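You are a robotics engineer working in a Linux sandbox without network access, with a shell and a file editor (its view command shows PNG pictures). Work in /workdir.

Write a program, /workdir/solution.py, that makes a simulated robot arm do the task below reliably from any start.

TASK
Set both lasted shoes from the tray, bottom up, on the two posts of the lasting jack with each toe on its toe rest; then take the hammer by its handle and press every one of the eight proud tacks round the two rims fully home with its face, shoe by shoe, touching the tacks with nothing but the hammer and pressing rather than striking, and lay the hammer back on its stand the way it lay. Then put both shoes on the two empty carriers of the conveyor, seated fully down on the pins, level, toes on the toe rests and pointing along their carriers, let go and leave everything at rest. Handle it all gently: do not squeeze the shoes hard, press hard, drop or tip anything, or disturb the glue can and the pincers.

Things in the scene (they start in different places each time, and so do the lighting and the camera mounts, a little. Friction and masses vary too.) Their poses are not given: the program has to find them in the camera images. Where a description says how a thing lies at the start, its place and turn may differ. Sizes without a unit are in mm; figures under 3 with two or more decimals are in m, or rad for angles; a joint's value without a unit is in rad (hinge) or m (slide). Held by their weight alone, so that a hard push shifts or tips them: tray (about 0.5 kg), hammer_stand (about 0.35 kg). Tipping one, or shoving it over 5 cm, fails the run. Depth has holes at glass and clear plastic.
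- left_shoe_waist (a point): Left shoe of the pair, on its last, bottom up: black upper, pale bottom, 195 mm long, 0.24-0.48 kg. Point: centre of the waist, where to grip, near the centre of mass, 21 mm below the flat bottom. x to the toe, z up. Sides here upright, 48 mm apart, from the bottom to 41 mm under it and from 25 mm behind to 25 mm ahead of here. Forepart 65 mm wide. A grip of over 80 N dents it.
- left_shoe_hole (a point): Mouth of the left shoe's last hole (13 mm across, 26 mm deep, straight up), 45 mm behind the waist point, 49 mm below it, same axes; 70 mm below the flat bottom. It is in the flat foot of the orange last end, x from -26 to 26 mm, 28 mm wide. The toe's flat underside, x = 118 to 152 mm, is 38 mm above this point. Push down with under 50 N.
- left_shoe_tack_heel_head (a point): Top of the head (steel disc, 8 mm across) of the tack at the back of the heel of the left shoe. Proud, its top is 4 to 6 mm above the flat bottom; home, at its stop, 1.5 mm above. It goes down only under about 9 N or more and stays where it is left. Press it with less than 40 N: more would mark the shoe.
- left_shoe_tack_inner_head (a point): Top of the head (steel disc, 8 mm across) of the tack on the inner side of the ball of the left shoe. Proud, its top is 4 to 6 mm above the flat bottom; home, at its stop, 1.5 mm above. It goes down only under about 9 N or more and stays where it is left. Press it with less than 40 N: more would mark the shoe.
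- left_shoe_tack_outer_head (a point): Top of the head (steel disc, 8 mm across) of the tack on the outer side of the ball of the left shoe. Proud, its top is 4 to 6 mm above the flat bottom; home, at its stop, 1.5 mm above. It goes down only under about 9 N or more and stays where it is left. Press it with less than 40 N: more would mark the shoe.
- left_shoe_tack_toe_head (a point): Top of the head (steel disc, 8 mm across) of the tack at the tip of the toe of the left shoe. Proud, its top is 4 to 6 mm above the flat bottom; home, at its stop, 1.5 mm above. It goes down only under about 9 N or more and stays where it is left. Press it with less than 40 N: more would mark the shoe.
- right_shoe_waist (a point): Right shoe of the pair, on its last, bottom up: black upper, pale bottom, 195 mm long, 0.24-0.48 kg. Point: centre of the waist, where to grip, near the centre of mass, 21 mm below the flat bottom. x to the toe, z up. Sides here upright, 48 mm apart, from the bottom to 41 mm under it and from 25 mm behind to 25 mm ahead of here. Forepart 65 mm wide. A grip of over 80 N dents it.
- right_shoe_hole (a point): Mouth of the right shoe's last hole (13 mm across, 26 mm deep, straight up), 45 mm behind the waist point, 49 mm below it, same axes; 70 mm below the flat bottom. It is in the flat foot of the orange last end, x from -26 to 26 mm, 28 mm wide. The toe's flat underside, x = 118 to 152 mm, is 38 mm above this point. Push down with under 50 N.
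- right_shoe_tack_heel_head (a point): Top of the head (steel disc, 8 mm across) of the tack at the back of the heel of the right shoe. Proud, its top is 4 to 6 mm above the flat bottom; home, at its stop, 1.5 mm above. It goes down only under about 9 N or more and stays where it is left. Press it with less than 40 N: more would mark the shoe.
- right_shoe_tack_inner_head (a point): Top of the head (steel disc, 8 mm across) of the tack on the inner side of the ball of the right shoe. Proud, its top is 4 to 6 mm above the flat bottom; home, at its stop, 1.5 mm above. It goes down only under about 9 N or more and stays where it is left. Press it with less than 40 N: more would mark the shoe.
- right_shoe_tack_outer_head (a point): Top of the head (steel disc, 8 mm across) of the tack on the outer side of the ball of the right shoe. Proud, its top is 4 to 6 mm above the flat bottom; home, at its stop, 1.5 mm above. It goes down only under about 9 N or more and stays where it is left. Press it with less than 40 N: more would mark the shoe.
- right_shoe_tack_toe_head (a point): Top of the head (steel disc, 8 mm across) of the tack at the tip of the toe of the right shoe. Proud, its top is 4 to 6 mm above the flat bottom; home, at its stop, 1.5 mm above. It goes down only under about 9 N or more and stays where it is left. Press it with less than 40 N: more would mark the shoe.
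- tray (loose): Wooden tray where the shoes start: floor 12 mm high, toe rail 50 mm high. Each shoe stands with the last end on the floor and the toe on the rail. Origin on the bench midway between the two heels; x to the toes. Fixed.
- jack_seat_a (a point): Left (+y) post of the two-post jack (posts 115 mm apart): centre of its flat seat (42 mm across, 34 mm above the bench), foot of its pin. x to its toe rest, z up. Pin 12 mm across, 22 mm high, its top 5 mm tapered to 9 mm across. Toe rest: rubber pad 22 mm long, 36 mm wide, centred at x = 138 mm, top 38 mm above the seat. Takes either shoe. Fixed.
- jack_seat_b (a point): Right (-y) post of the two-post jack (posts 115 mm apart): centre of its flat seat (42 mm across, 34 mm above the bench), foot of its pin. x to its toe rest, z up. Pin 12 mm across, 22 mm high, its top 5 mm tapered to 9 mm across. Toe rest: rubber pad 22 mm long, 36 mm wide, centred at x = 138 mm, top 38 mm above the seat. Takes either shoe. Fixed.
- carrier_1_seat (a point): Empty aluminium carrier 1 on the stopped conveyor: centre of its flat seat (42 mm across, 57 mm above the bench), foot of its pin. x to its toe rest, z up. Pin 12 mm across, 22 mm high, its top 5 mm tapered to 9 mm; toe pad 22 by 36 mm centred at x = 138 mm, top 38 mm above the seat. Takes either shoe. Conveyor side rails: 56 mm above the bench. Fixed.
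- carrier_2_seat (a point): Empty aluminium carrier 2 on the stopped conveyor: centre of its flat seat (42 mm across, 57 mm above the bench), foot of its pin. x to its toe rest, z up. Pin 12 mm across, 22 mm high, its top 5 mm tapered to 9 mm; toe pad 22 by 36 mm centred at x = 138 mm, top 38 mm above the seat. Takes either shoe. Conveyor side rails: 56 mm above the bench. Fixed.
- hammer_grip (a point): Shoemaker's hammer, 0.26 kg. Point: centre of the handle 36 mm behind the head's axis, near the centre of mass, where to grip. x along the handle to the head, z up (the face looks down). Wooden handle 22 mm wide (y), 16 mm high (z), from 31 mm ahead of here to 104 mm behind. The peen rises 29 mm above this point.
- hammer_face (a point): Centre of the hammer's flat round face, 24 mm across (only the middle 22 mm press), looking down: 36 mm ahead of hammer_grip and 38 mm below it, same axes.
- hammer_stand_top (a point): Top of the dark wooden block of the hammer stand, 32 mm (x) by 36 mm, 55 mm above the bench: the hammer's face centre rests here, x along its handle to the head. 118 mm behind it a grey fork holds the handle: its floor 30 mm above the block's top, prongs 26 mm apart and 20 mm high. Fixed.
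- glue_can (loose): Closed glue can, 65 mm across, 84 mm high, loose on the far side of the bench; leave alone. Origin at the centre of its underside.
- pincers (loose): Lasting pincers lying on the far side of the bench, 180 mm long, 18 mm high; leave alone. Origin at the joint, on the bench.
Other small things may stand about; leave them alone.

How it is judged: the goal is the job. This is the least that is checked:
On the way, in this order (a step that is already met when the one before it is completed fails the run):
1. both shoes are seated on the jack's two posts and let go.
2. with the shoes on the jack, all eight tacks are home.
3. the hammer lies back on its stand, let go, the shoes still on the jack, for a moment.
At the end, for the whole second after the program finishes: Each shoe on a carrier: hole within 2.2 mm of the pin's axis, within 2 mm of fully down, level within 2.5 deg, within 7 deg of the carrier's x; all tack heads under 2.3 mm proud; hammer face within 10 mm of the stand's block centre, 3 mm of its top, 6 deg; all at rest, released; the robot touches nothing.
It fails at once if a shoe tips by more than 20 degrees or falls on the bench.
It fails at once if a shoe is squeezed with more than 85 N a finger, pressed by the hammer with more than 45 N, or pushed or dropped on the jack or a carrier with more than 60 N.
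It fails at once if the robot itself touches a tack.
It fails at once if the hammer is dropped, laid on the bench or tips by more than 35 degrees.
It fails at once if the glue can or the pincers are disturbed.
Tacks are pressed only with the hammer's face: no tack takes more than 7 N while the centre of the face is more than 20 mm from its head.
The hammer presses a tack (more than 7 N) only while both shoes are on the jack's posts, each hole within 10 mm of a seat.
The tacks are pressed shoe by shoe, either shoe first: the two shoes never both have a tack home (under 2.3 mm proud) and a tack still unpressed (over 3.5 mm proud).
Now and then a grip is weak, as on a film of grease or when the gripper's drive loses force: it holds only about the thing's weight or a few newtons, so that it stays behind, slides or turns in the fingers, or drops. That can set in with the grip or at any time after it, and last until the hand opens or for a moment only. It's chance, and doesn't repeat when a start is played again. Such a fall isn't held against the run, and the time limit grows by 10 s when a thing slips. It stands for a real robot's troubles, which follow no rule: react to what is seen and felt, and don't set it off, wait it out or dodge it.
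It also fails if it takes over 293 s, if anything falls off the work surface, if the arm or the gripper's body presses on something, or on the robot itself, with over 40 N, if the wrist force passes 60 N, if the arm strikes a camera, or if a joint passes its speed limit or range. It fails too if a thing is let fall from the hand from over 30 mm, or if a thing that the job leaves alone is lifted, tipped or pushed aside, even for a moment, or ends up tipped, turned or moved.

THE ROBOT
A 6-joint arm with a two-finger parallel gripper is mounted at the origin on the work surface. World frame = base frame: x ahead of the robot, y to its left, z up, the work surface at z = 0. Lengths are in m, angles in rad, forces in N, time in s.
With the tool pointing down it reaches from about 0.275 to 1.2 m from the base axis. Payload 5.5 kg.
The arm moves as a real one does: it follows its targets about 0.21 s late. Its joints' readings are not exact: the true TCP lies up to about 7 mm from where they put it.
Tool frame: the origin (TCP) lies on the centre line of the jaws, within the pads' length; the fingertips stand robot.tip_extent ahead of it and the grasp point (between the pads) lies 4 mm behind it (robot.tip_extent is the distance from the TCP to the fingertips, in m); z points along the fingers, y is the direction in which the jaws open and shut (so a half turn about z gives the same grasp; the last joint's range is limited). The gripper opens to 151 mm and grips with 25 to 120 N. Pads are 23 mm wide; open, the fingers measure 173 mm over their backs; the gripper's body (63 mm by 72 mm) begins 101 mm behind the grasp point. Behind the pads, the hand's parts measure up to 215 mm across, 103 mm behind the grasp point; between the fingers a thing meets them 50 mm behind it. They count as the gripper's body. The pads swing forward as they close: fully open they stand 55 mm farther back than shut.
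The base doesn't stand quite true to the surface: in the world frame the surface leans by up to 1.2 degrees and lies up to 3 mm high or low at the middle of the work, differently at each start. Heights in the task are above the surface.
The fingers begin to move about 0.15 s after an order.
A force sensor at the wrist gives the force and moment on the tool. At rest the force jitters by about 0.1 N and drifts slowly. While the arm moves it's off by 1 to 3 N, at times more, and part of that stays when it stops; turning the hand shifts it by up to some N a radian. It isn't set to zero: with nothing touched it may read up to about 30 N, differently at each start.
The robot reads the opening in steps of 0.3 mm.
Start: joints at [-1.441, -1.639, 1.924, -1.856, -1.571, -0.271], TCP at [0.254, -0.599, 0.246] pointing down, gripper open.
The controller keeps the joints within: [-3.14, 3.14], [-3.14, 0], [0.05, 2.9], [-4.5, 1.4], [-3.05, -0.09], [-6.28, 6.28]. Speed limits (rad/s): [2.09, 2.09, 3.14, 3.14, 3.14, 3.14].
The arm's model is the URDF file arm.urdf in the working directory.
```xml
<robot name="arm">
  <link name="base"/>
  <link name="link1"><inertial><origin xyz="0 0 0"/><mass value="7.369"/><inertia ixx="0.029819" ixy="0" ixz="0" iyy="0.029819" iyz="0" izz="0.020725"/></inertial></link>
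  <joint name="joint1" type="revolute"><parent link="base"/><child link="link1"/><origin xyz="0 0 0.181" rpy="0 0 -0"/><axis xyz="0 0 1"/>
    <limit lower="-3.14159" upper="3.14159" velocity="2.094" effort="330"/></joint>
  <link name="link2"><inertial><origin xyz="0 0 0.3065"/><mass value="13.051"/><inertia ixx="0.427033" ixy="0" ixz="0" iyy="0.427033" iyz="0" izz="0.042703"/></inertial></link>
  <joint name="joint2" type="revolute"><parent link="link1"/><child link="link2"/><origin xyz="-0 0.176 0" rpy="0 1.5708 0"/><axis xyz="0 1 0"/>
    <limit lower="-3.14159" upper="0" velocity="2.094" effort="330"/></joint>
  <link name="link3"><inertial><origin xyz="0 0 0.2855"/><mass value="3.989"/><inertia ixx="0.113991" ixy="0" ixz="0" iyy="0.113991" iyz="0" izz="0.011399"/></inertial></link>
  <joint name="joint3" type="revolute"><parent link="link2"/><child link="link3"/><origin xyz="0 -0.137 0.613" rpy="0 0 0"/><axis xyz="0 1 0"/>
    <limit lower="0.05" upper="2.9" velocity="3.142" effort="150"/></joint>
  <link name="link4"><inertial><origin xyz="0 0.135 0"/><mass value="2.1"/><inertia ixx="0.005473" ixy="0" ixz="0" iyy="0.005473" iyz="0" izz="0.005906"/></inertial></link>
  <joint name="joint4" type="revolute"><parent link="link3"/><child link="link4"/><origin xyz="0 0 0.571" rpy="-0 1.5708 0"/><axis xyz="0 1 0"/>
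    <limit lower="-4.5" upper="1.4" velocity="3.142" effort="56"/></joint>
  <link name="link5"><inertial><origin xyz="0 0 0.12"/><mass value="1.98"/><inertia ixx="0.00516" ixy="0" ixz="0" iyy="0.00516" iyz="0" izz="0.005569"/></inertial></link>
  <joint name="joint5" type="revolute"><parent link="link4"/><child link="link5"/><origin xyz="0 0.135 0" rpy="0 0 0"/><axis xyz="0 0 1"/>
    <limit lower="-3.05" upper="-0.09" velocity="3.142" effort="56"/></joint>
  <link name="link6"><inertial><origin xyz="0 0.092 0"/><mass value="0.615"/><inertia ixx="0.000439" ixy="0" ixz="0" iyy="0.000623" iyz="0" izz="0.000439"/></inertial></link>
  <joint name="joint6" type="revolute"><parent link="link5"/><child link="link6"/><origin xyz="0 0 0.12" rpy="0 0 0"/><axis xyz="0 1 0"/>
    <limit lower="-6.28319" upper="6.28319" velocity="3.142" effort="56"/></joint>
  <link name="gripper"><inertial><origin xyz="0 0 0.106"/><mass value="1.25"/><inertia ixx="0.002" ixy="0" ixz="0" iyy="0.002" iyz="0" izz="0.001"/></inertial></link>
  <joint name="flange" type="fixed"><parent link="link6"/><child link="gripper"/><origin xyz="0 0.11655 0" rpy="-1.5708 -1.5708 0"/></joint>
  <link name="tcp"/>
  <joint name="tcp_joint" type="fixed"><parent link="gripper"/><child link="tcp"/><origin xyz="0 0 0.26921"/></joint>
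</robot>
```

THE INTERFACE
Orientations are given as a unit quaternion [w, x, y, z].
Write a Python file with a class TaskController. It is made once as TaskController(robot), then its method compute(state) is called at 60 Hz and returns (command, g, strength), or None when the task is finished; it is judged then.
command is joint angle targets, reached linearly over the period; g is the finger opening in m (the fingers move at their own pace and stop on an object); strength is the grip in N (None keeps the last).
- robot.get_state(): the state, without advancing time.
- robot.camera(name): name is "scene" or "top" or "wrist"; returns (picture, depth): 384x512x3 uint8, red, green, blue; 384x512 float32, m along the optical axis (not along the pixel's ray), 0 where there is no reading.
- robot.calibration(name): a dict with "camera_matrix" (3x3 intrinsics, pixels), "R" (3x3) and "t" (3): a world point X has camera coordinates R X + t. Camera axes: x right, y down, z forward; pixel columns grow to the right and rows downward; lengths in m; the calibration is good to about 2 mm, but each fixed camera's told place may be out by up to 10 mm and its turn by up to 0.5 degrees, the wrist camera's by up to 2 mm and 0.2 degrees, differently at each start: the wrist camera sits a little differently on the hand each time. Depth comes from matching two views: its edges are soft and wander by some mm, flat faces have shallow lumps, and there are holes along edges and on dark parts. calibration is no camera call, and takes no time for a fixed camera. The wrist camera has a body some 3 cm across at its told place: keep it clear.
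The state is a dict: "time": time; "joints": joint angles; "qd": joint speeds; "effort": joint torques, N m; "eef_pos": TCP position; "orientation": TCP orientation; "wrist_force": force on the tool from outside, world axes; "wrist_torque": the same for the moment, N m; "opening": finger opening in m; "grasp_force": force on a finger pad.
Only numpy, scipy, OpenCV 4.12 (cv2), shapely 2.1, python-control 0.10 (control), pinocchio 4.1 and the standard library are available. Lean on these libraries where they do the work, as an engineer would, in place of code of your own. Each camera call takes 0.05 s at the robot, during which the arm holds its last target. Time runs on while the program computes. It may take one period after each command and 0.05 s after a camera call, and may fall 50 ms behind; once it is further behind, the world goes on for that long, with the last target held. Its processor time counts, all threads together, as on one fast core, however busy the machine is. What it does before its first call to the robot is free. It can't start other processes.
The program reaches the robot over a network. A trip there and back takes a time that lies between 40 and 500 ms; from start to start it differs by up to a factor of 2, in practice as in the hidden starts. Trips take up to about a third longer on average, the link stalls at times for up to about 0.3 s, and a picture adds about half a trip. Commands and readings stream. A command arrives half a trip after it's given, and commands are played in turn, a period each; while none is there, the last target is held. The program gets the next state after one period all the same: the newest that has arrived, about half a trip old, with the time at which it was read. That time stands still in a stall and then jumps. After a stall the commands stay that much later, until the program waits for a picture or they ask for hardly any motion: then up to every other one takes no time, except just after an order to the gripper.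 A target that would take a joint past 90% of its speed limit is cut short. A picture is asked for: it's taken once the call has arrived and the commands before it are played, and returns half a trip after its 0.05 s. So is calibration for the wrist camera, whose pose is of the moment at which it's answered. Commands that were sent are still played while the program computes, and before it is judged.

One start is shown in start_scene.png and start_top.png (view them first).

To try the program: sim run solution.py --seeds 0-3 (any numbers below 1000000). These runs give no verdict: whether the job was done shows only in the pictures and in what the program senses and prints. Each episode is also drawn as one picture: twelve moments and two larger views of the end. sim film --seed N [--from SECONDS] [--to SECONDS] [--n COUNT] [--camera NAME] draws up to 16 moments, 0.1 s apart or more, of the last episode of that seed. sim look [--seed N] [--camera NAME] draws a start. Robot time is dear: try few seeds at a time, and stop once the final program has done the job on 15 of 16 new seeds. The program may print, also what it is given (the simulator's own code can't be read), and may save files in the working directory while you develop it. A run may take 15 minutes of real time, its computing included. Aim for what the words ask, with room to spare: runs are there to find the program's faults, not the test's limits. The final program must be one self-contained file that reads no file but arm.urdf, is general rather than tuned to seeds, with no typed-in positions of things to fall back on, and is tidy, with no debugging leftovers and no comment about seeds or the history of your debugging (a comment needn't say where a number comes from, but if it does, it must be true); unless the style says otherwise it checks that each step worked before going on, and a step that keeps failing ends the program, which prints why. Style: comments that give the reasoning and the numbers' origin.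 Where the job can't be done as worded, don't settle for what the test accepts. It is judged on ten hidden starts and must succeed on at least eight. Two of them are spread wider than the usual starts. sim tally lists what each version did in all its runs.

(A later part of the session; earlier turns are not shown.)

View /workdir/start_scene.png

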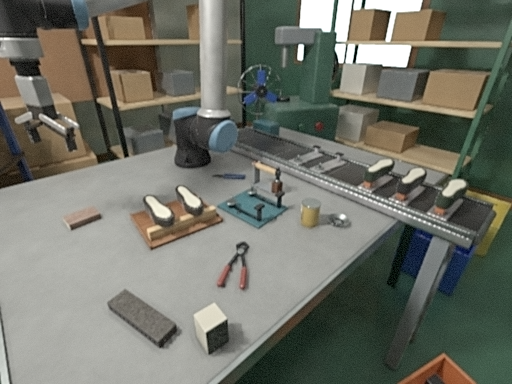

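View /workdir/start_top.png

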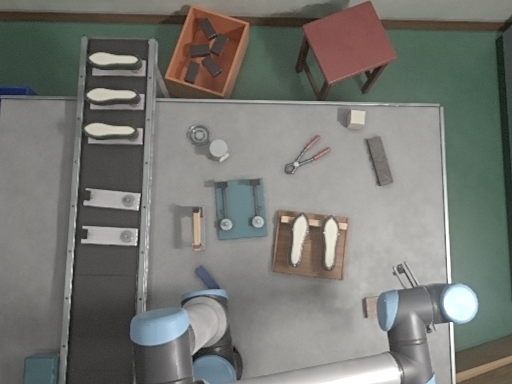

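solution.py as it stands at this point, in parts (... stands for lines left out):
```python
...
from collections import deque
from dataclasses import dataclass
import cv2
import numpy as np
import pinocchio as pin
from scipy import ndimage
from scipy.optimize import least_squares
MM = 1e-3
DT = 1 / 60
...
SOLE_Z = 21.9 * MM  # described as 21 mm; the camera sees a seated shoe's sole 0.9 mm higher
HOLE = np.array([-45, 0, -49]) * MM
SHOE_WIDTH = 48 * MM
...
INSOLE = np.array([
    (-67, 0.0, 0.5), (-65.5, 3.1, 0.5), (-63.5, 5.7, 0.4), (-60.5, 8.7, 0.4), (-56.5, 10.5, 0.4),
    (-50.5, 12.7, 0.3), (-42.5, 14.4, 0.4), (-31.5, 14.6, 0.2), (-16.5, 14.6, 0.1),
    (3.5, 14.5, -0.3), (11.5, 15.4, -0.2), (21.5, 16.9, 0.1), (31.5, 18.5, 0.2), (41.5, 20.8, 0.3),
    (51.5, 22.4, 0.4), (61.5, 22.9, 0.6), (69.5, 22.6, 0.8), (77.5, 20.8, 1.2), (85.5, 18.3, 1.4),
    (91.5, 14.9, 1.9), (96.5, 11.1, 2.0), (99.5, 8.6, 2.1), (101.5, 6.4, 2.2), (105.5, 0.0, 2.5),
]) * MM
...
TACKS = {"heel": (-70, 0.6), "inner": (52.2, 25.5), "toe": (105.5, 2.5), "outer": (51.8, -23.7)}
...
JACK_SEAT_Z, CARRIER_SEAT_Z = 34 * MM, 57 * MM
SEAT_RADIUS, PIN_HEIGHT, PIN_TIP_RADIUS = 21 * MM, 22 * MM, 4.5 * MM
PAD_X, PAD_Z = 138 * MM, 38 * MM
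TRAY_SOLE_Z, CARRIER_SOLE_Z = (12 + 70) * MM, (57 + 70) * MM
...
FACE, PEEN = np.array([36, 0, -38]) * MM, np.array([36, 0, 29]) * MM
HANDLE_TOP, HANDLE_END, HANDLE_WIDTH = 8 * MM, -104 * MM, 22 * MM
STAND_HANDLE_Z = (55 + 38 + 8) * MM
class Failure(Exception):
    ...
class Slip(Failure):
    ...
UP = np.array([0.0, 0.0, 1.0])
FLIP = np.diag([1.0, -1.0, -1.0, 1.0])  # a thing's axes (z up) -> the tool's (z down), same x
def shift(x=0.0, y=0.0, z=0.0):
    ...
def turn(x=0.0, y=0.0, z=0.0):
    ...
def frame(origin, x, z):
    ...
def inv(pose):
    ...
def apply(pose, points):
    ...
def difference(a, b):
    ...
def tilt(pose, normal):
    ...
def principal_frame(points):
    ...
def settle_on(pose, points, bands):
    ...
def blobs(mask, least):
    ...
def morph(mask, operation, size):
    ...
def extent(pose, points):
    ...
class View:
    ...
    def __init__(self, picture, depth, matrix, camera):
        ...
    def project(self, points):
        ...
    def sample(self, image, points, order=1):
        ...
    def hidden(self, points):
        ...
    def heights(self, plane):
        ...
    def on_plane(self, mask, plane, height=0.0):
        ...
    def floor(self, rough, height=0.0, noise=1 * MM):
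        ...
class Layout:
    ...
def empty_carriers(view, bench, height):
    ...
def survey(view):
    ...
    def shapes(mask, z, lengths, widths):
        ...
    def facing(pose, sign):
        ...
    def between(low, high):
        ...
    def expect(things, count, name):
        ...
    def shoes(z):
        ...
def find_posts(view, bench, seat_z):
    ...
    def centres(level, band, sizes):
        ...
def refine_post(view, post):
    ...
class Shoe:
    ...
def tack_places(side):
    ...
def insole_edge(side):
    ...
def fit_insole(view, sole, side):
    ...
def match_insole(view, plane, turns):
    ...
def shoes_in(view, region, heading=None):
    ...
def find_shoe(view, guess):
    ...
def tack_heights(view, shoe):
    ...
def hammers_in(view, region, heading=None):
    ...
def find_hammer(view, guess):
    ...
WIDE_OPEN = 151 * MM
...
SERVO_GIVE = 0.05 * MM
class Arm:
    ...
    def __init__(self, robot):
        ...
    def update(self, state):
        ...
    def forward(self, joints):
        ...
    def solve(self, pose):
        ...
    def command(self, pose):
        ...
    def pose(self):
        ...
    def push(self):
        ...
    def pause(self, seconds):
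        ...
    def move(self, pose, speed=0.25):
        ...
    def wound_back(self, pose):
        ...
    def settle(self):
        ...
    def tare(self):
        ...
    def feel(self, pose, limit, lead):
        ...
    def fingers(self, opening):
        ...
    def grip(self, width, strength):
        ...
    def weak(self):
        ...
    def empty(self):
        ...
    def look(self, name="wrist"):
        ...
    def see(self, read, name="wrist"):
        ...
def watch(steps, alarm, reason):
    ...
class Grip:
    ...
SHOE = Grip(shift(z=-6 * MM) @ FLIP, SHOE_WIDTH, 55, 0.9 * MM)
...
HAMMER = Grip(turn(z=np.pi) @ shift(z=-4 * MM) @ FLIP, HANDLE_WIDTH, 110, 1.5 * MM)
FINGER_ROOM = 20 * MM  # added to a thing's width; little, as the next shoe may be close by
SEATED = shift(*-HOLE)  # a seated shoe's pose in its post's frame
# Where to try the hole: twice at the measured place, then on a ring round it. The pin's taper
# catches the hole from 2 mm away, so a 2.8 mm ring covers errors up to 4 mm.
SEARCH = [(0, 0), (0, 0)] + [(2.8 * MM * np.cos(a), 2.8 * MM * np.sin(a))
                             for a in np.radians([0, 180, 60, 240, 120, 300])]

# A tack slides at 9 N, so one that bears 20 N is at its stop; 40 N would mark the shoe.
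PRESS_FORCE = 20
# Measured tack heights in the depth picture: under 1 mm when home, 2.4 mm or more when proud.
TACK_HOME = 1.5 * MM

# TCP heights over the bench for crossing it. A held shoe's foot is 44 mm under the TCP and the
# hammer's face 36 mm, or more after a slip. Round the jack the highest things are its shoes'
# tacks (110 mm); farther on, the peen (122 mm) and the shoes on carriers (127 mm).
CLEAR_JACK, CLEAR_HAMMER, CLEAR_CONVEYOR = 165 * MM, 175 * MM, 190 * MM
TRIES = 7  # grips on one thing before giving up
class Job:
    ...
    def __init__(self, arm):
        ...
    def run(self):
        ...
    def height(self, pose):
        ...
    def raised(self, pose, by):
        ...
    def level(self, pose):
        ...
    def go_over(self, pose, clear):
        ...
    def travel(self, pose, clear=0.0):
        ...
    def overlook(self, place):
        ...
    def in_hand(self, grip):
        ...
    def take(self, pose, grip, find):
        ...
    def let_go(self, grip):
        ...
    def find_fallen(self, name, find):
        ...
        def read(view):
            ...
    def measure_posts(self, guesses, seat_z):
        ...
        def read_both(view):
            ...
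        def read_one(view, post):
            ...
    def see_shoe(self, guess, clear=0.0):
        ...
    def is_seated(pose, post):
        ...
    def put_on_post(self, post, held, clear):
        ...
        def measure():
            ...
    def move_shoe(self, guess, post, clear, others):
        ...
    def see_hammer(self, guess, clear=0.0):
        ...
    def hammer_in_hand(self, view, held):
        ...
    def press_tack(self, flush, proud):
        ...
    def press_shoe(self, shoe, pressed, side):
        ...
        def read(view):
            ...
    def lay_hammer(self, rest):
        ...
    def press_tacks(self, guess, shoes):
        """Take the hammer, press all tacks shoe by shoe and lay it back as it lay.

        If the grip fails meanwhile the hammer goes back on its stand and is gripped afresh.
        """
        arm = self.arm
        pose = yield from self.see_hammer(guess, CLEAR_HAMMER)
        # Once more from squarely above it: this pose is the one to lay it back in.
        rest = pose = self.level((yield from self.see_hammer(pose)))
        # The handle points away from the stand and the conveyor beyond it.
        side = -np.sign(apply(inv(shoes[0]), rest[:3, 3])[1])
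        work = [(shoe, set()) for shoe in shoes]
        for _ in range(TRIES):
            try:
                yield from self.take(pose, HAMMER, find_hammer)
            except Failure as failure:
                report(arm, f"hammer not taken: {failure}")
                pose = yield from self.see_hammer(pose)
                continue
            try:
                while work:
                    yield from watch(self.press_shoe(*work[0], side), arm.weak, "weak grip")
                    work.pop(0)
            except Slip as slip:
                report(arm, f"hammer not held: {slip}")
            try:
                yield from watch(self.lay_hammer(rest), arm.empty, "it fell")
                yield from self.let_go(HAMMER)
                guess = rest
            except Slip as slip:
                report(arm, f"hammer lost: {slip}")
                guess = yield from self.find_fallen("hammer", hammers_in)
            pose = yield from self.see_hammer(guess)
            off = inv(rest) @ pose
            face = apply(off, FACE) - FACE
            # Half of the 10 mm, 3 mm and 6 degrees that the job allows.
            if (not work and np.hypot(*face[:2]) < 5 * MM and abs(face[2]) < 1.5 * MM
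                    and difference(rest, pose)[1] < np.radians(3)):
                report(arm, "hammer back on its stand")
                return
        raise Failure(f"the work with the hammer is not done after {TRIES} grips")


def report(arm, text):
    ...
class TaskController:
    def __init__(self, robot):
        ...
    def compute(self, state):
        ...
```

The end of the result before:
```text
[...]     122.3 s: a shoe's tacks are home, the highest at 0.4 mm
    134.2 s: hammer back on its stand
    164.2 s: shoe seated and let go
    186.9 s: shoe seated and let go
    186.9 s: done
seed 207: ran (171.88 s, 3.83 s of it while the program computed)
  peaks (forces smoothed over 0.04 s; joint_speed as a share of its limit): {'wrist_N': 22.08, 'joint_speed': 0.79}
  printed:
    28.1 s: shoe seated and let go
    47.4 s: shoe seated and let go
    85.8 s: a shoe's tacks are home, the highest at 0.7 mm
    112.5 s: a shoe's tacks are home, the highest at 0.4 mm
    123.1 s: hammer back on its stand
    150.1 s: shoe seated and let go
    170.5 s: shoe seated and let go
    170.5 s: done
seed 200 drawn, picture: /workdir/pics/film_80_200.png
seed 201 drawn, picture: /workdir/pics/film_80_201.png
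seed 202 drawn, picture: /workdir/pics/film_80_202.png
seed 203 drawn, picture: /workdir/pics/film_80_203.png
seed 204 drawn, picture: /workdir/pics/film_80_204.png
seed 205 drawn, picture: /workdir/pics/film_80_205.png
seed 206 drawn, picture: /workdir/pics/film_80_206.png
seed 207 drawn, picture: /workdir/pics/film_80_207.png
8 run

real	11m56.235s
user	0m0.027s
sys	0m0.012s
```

```bash
cd /workdir; sim film --seed 204 --from 60.5 --to 72 --n 8 --camera wrist; sim film --seed 205 --from 72.5 --to 84 --n 8 --camera wrist; python -c "
import cv2,glob,os,numpy as np
F=sorted(glob.glob('pics/part_*'),key=os.path.getmtime)[-2:];cv2.imwrite('m.png',np.vstack([cv2.imread(f) for f in F]))"; sim run solution.py --seeds 208-215
```

View /workdir/m.png

```text
picture: /workdir/pics/part_1_204.png
picture: /workdir/pics/part_2_205.png
seed 208: ran (168.12 s, 4.12 s of it while the program computed)
  peaks (forces smoothed over 0.04 s; joint_speed as a share of its limit): {'wrist_N': 20.52, 'joint_speed': 0.66}
  printed:
    28.6 s: shoe seated and let go
    48.6 s: shoe seated and let go
    85.0 s: a shoe's tacks are home, the highest at 0.6 mm
    110.4 s: a shoe's tacks are home, the highest at 0.8 mm
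    120.6 s: hammer back on its stand
    147.0 s: shoe seated and let go
    166.7 s: shoe seated and let go
    166.7 s: done
seed 209: ran (169.57 s, 4.04 s of it while the program computed)
  peaks (forces smoothed over 0.04 s; joint_speed as a share of its limit): {'wrist_N': 22.6, 'joint_speed': 0.72}
  printed:
    28.1 s: shoe seated and let go
    47.9 s: shoe seated and let go
    84.9 s: a shoe's tacks are home, the highest at 0.8 mm
    111.1 s: a shoe's tacks are home, the highest at 1.0 mm
    121.7 s: hammer back on its stand
    147.9 s: shoe seated and let go
    168.1 s: shoe seated and let go
    168.1 s: done
seed 210: ran (180.26 s, 4.21 s of it while the program computed)
  peaks (forces smoothed over 0.04 s; joint_speed as a share of its limit): {'wrist_N': 23.31, 'joint_speed': 0.67}
  printed:
    29.6 s: shoe seated and let go
    50.0 s: shoe seated and let go
    60.3 s: hammer not taken: weak grip
    93.5 s: a shoe's tacks are home, the highest at 0.6 mm
    120.3 s: a shoe's tacks are home, the highest at 0.3 mm
    131.1 s: hammer back on its stand
    159.0 s: shoe seated and let go
    178.8 s: shoe seated and let go
    178.8 s: done
seed 211: ran (190.45 s, 4.5 s of it while the program computed)
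  peaks (forces smoothed over 0.04 s; joint_speed as a share of its limit): {'wrist_N': 21.29, 'joint_speed': 0.72}
  printed:
    32.1 s: shoe seated and let go
    54.1 s: shoe seated and let go
    95.8 s: a shoe's tacks are home, the highest at 0.4 mm
    126.0 s: a shoe's tacks are home, the highest at 0.5 mm
    137.5 s: hammer back on its stand
    166.7 s: shoe seated and let go
    189.0 s: shoe seated and let go
    189.0 s: done
seed 212: ran (183.17 s, 3.68 s of it while the program computed)
  peaks (forces smoothed over 0.04 s; joint_speed as a share of its limit): {'wrist_N': 22.25, 'joint_speed': 0.76}
  printed:
    29.2 s: shoe seated and let go
    50.2 s: shoe seated and let go
    89.8 s: a shoe's tacks are home, the highest at 0.6 mm
    118.2 s: a shoe's tacks are home, the highest at 0.9 mm
    129.3 s: hammer back on its stand
    159.5 s: shoe seated and let go
    181.7 s: shoe seated and let go
    181.7 s: done
seed 213: ran (171.75 s, 3.87 s of it while the program computed)
  peaks (forces smoothed over 0.04 s; joint_speed as a share of its limit): {'wrist_N': 27.93, 'joint_speed': 0.66}
  printed:
    28.1 s: shoe seated and let go
    47.3 s: shoe seated and let go
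    84.5 s: a shoe's tacks are home, the highest at 0.6 mm
    110.6 s: a shoe's tacks are home, the highest at 0.7 mm
    121.1 s: hammer back on its stand
    150.7 s: shoe seated and let go
    170.3 s: shoe seated and let go
    170.3 s: done
seed 214: ran (168.52 s, 3.57 s of it while the program computed)
  peaks (forces smoothed over 0.04 s; joint_speed as a share of its limit): {'wrist_N': 22.86, 'joint_speed': 0.72}
  printed:
    27.5 s: shoe seated and let go
    46.3 s: shoe seated and let go
    83.6 s: a shoe's tacks are home, the highest at 0.5 mm
    109.7 s: a shoe's tacks are home, the highest at 0.5 mm
    120.2 s: hammer back on its stand
    147.5 s: shoe seated and let go
    167.1 s: shoe seated and let go
    167.1 s: done
seed 215: ran (191.69 s, 4.33 s of it while the program computed)
  peaks (forces smoothed over 0.04 s; joint_speed as a share of its limit): {'wrist_N': 23.15, 'joint_speed': 0.69}
  printed:
    31.1 s: shoe seated and let go
    53.1 s: shoe seated and let go
    92.9 s: a shoe's tacks are home, the highest at 0.7 mm
    121.6 s: a shoe's tacks are home, the highest at 0.8 mm
    133.2 s: hammer back on its stand
    148.5 s: shoe not taken: weak grip
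    168.2 s: shoe seated and let go
    190.2 s: shoe seated and let go
    190.2 s: done
seed 208 drawn, picture: /workdir/pics/film_88_208.png
seed 209 drawn, picture: /workdir/pics/film_88_209.png
seed 210 drawn, picture: /workdir/pics/film_88_210.png
seed 211 drawn, picture: /workdir/pics/film_88_211.png
seed 212 drawn, picture: /workdir/pics/film_88_212.png
seed 213 drawn, picture: /workdir/pics/film_88_213.png
seed 214 drawn, picture: /workdir/pics/film_88_214.png
seed 215 drawn, picture: /workdir/pics/film_88_215.png
8 run
```

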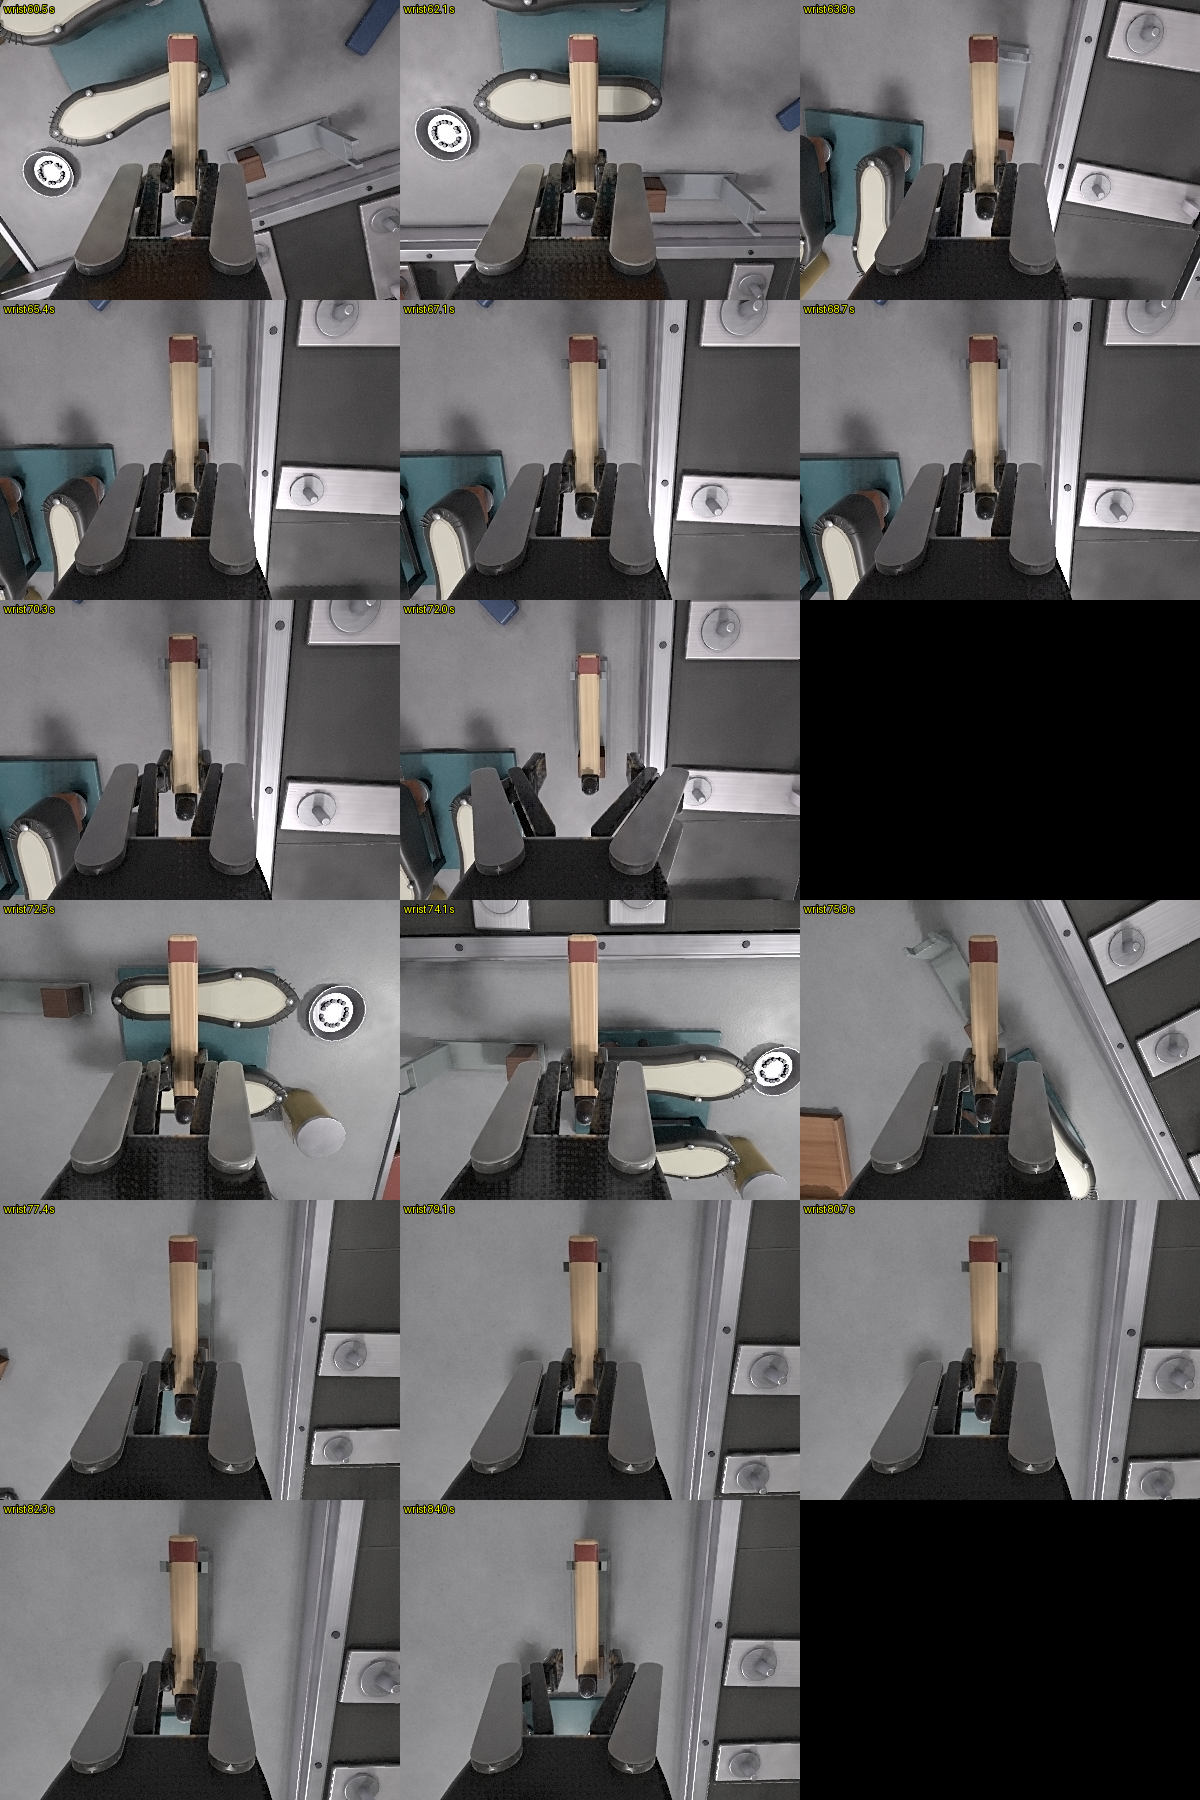

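```bash
cd /workdir; python - <<'E'
import cv2,glob,numpy as np
T=[];S=[]
for s in range(200,216):
    im=cv2.imread(glob.glob(f'pics/film_*_{s}.png')[0])
    T.append(cv2.resize(im[790:1020,680:1060],(456,276)))
    a,b=im[0:225,0:300],im[450:675,900:1200]
    S.append(cv2.resize(np.hstack([a[85:215,50:270],b[85:215,50:270]]),None,fx=1.1,fy=1.1))
cv2.imwrite('m.png',np.vstack([np.hstack(T[i:i+4]) for i in range(0,16,4)]))
cv2.imwrite('m2.png',np.vstack([np.hstack(S[i:i+4]) for i in range(0,16,4)]))
E
cp solution.py /tmp/tested.py; python - <<'E'
import ast
s=open('solution.py').read()
s=s.replace("# The handle points away from the stand and the conveyor beyond it.","# While pressing, the handle points away from the side of the jack that the stand is on.")
s=s.replace("depth picture: under 1 mm when home","depth picture: 1 mm or less when home")
open('solution.py','w').write(s)
print(ast.dump(ast.parse(s))==ast.dump(ast.parse(open('/tmp/tested.py').read())))
E
diff /tmp/tested.py solution.py; grep -n -i "seed\|note(\|pickle\|open(" solution.py; awk 'length>100' solution.py; sim tally | tail -30
```

View /workdir/m.png

View /workdir/m2.png

```text
True
759c759
< # Measured tack heights in the depth picture: under 1 mm when home, 2.4 mm or more when proud.
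---
> # Measured tack heights in the depth picture: 1 mm or less when home, 2.4 mm or more when proud.
1088c1088
<         # The handle points away from the stand and the conveyor beyond it.
---
>         # While pressing, the handle points away from the side of the jack that the stand is on.
versions 1-2: 2 runs
version 3, p2.py: 48 runs, on seeds 0-15,100-131; peak wrist force 0 N, highest fall 0 mm, largest shift of a thing to be left alone 0 mm
version 4, p3.py: 1 runs, on seeds 1; peak wrist force 3 N, highest fall 0 mm, largest shift of a thing to be left alone 0 mm
version 5, dev.py: 1 runs, on seeds 1; peak wrist force 14 N, highest fall 0 mm, largest shift of a thing to be left alone 0 mm
version 6, dev.py: 1 runs, on seeds 1; peak wrist force 24 N, highest fall 0 mm, largest shift of a thing to be left alone 0 mm
version 7, dev.py: 1 runs, on seeds 2; peak wrist force 29 N, highest fall 0 mm, largest shift of a thing to be left alone 0 mm
version 8, dev.py: 6 runs, on seeds 3-8; peak wrist force 40 N, highest fall 0 mm, largest shift of a thing to be left alone 0 mm
version 9, dev.py: 8 runs, on seeds 4-5,8-13; peak wrist force 31 N, highest fall 1 mm, largest shift of a thing to be left alone 0 mm
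version 10, dropc.py: 1 runs, on seeds 22; peak wrist force 9 N, highest fall 45 mm, largest shift of a thing to be left alone 0 mm
version 11, dropb.py: 1 runs, on seeds 21; peak wrist force 8 N, highest fall 71 mm, largest shift of a thing to be left alone 1 mm
version 12, dropa.py: 1 runs, on seeds 20; peak wrist force 20 N, highest fall 12 mm, largest shift of a thing to be left alone 0 mm
version 13, dropd.py: 1 runs, on seeds 23; peak wrist force 26 N, highest fall 8 mm, largest shift of a thing to be left alone 0 mm
version 14, solution.py: 16 runs, on seeds 200-215; peak wrist force 28 N, highest fall 0 mm, largest shift of a thing to be left alone 0 mm
The program as it stands hasn't run.
```

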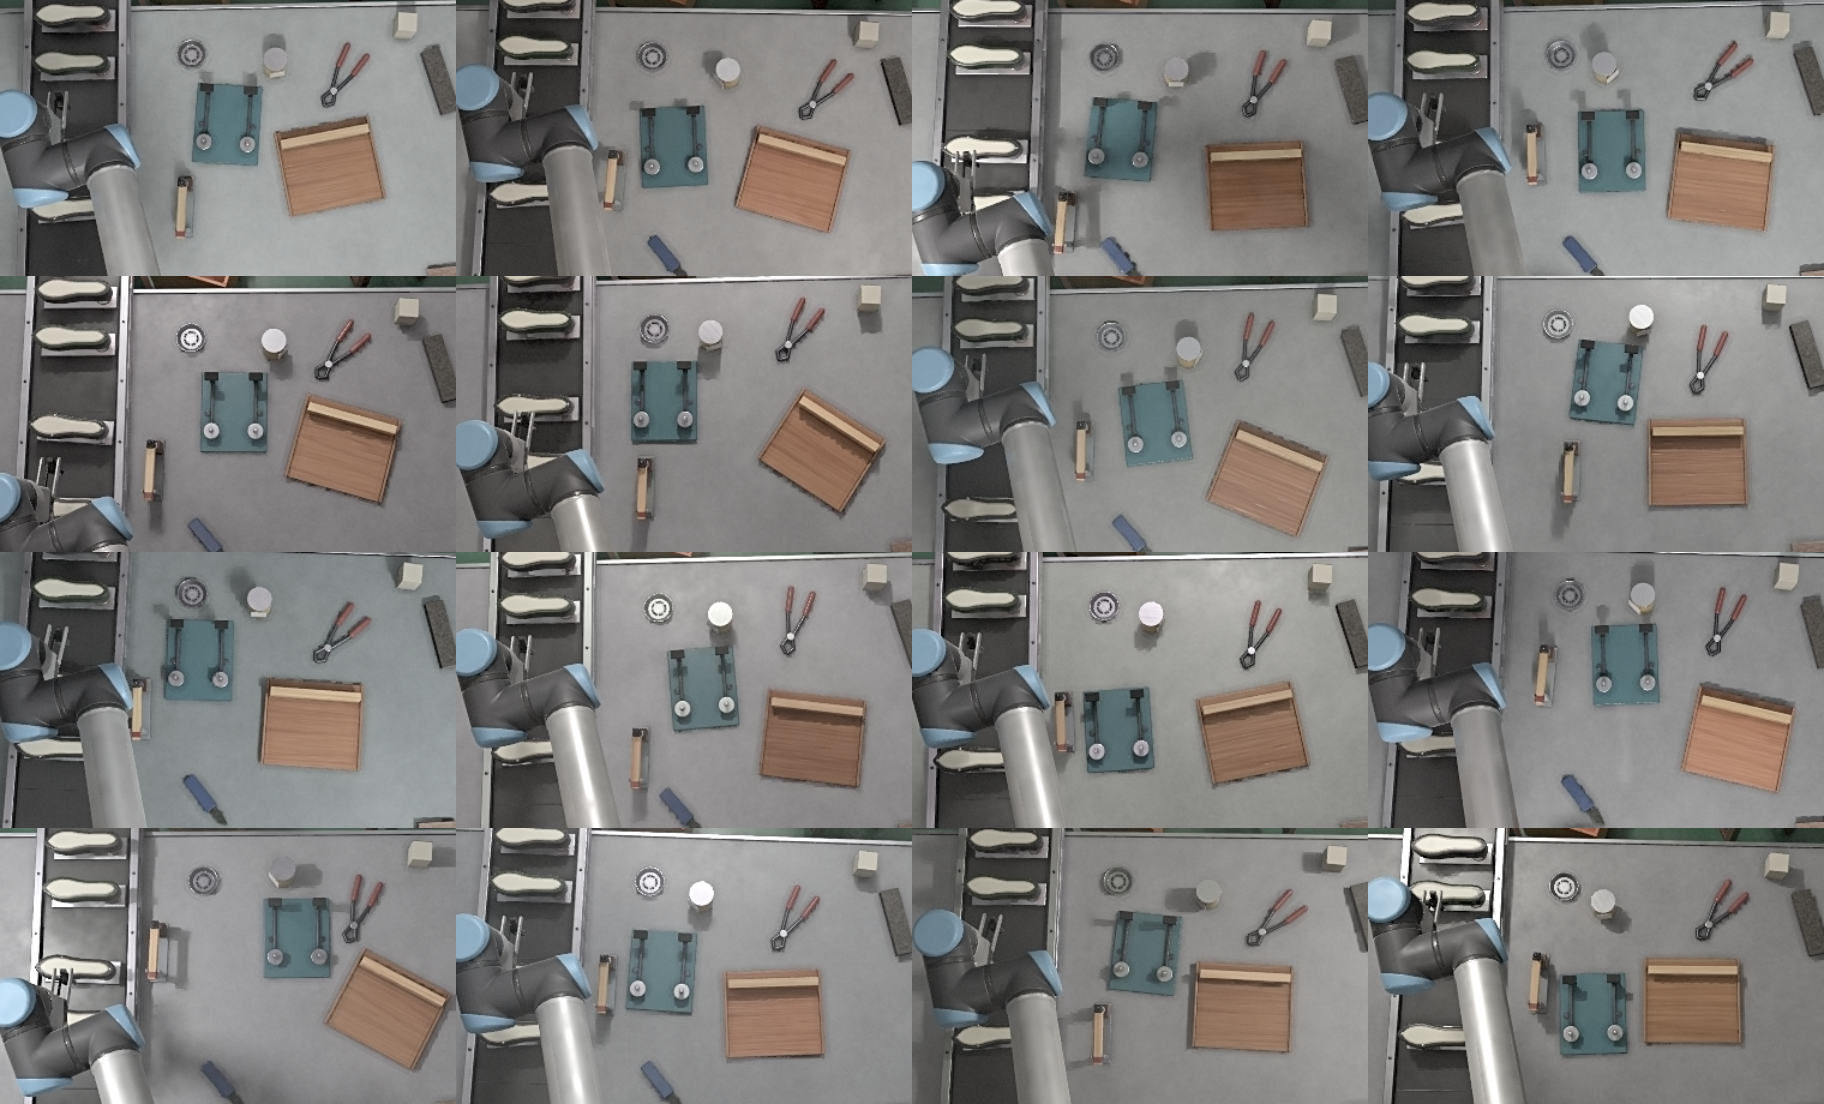

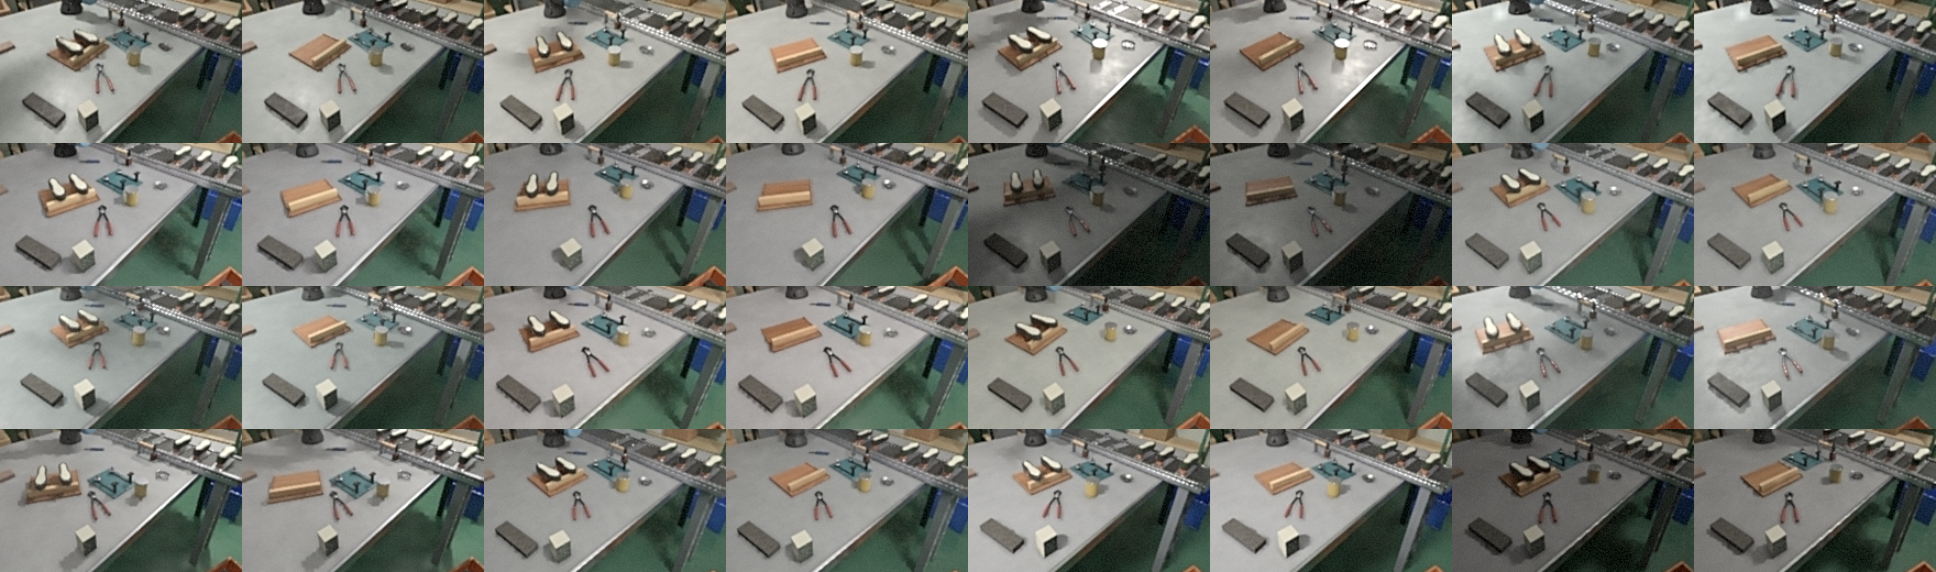

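```bash
cd /workdir; wc -l solution.py; grep -E "^\s*(def|class) " solution.py | sed 's/(.*//' | sort | uniq -d; sim run solution.py --seeds 216; sim tally | tail -3; mkdir -p /tmp/dev && mv p[0-3].py t[1-4].py tk.py u.py v.py base.py dbg.py dev.py drop* ev.py gp.py pp.py reg.py part[12].py m.png m2.png d /tmp/dev/; rm -rf __pycache__; ls
```

```text
1141 solution.py
        def read
    def __init__
seed 216: ran (169.09 s, 4.09 s of it while the program computed)
  peaks (forces smoothed over 0.04 s; joint_speed as a share of its limit): {'wrist_N': 22.62, 'joint_speed': 0.68}
  printed:
    27.7 s: shoe seated and let go
    47.2 s: shoe seated and let go
    84.5 s: a shoe's tacks are home, the highest at 0.6 mm
    110.4 s: a shoe's tacks are home, the highest at 0.6 mm
    120.9 s: hammer back on its stand
    147.4 s: shoe seated and let go
    167.7 s: shoe seated and let go
    167.7 s: done
seed 216 drawn, picture: /workdir/pics/film_89_216.png
1 run
version 13, dropd.py: 1 runs, on seeds 23; peak wrist force 26 N, highest fall 8 mm, largest shift of a thing to be left alone 0 mm
version 14, solution.py: 16 runs, on seeds 200-215; peak wrist force 28 N, highest fall 0 mm, largest shift of a thing to be left alone 0 mm
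version 15, solution.py as it stands: 1 runs, on seeds 216; peak wrist force 23 N, highest fall 0 mm, largest shift of a thing to be left alone 0 mm
arm.urdf
pics
solution.py
start_scene.png
start_top.png
```

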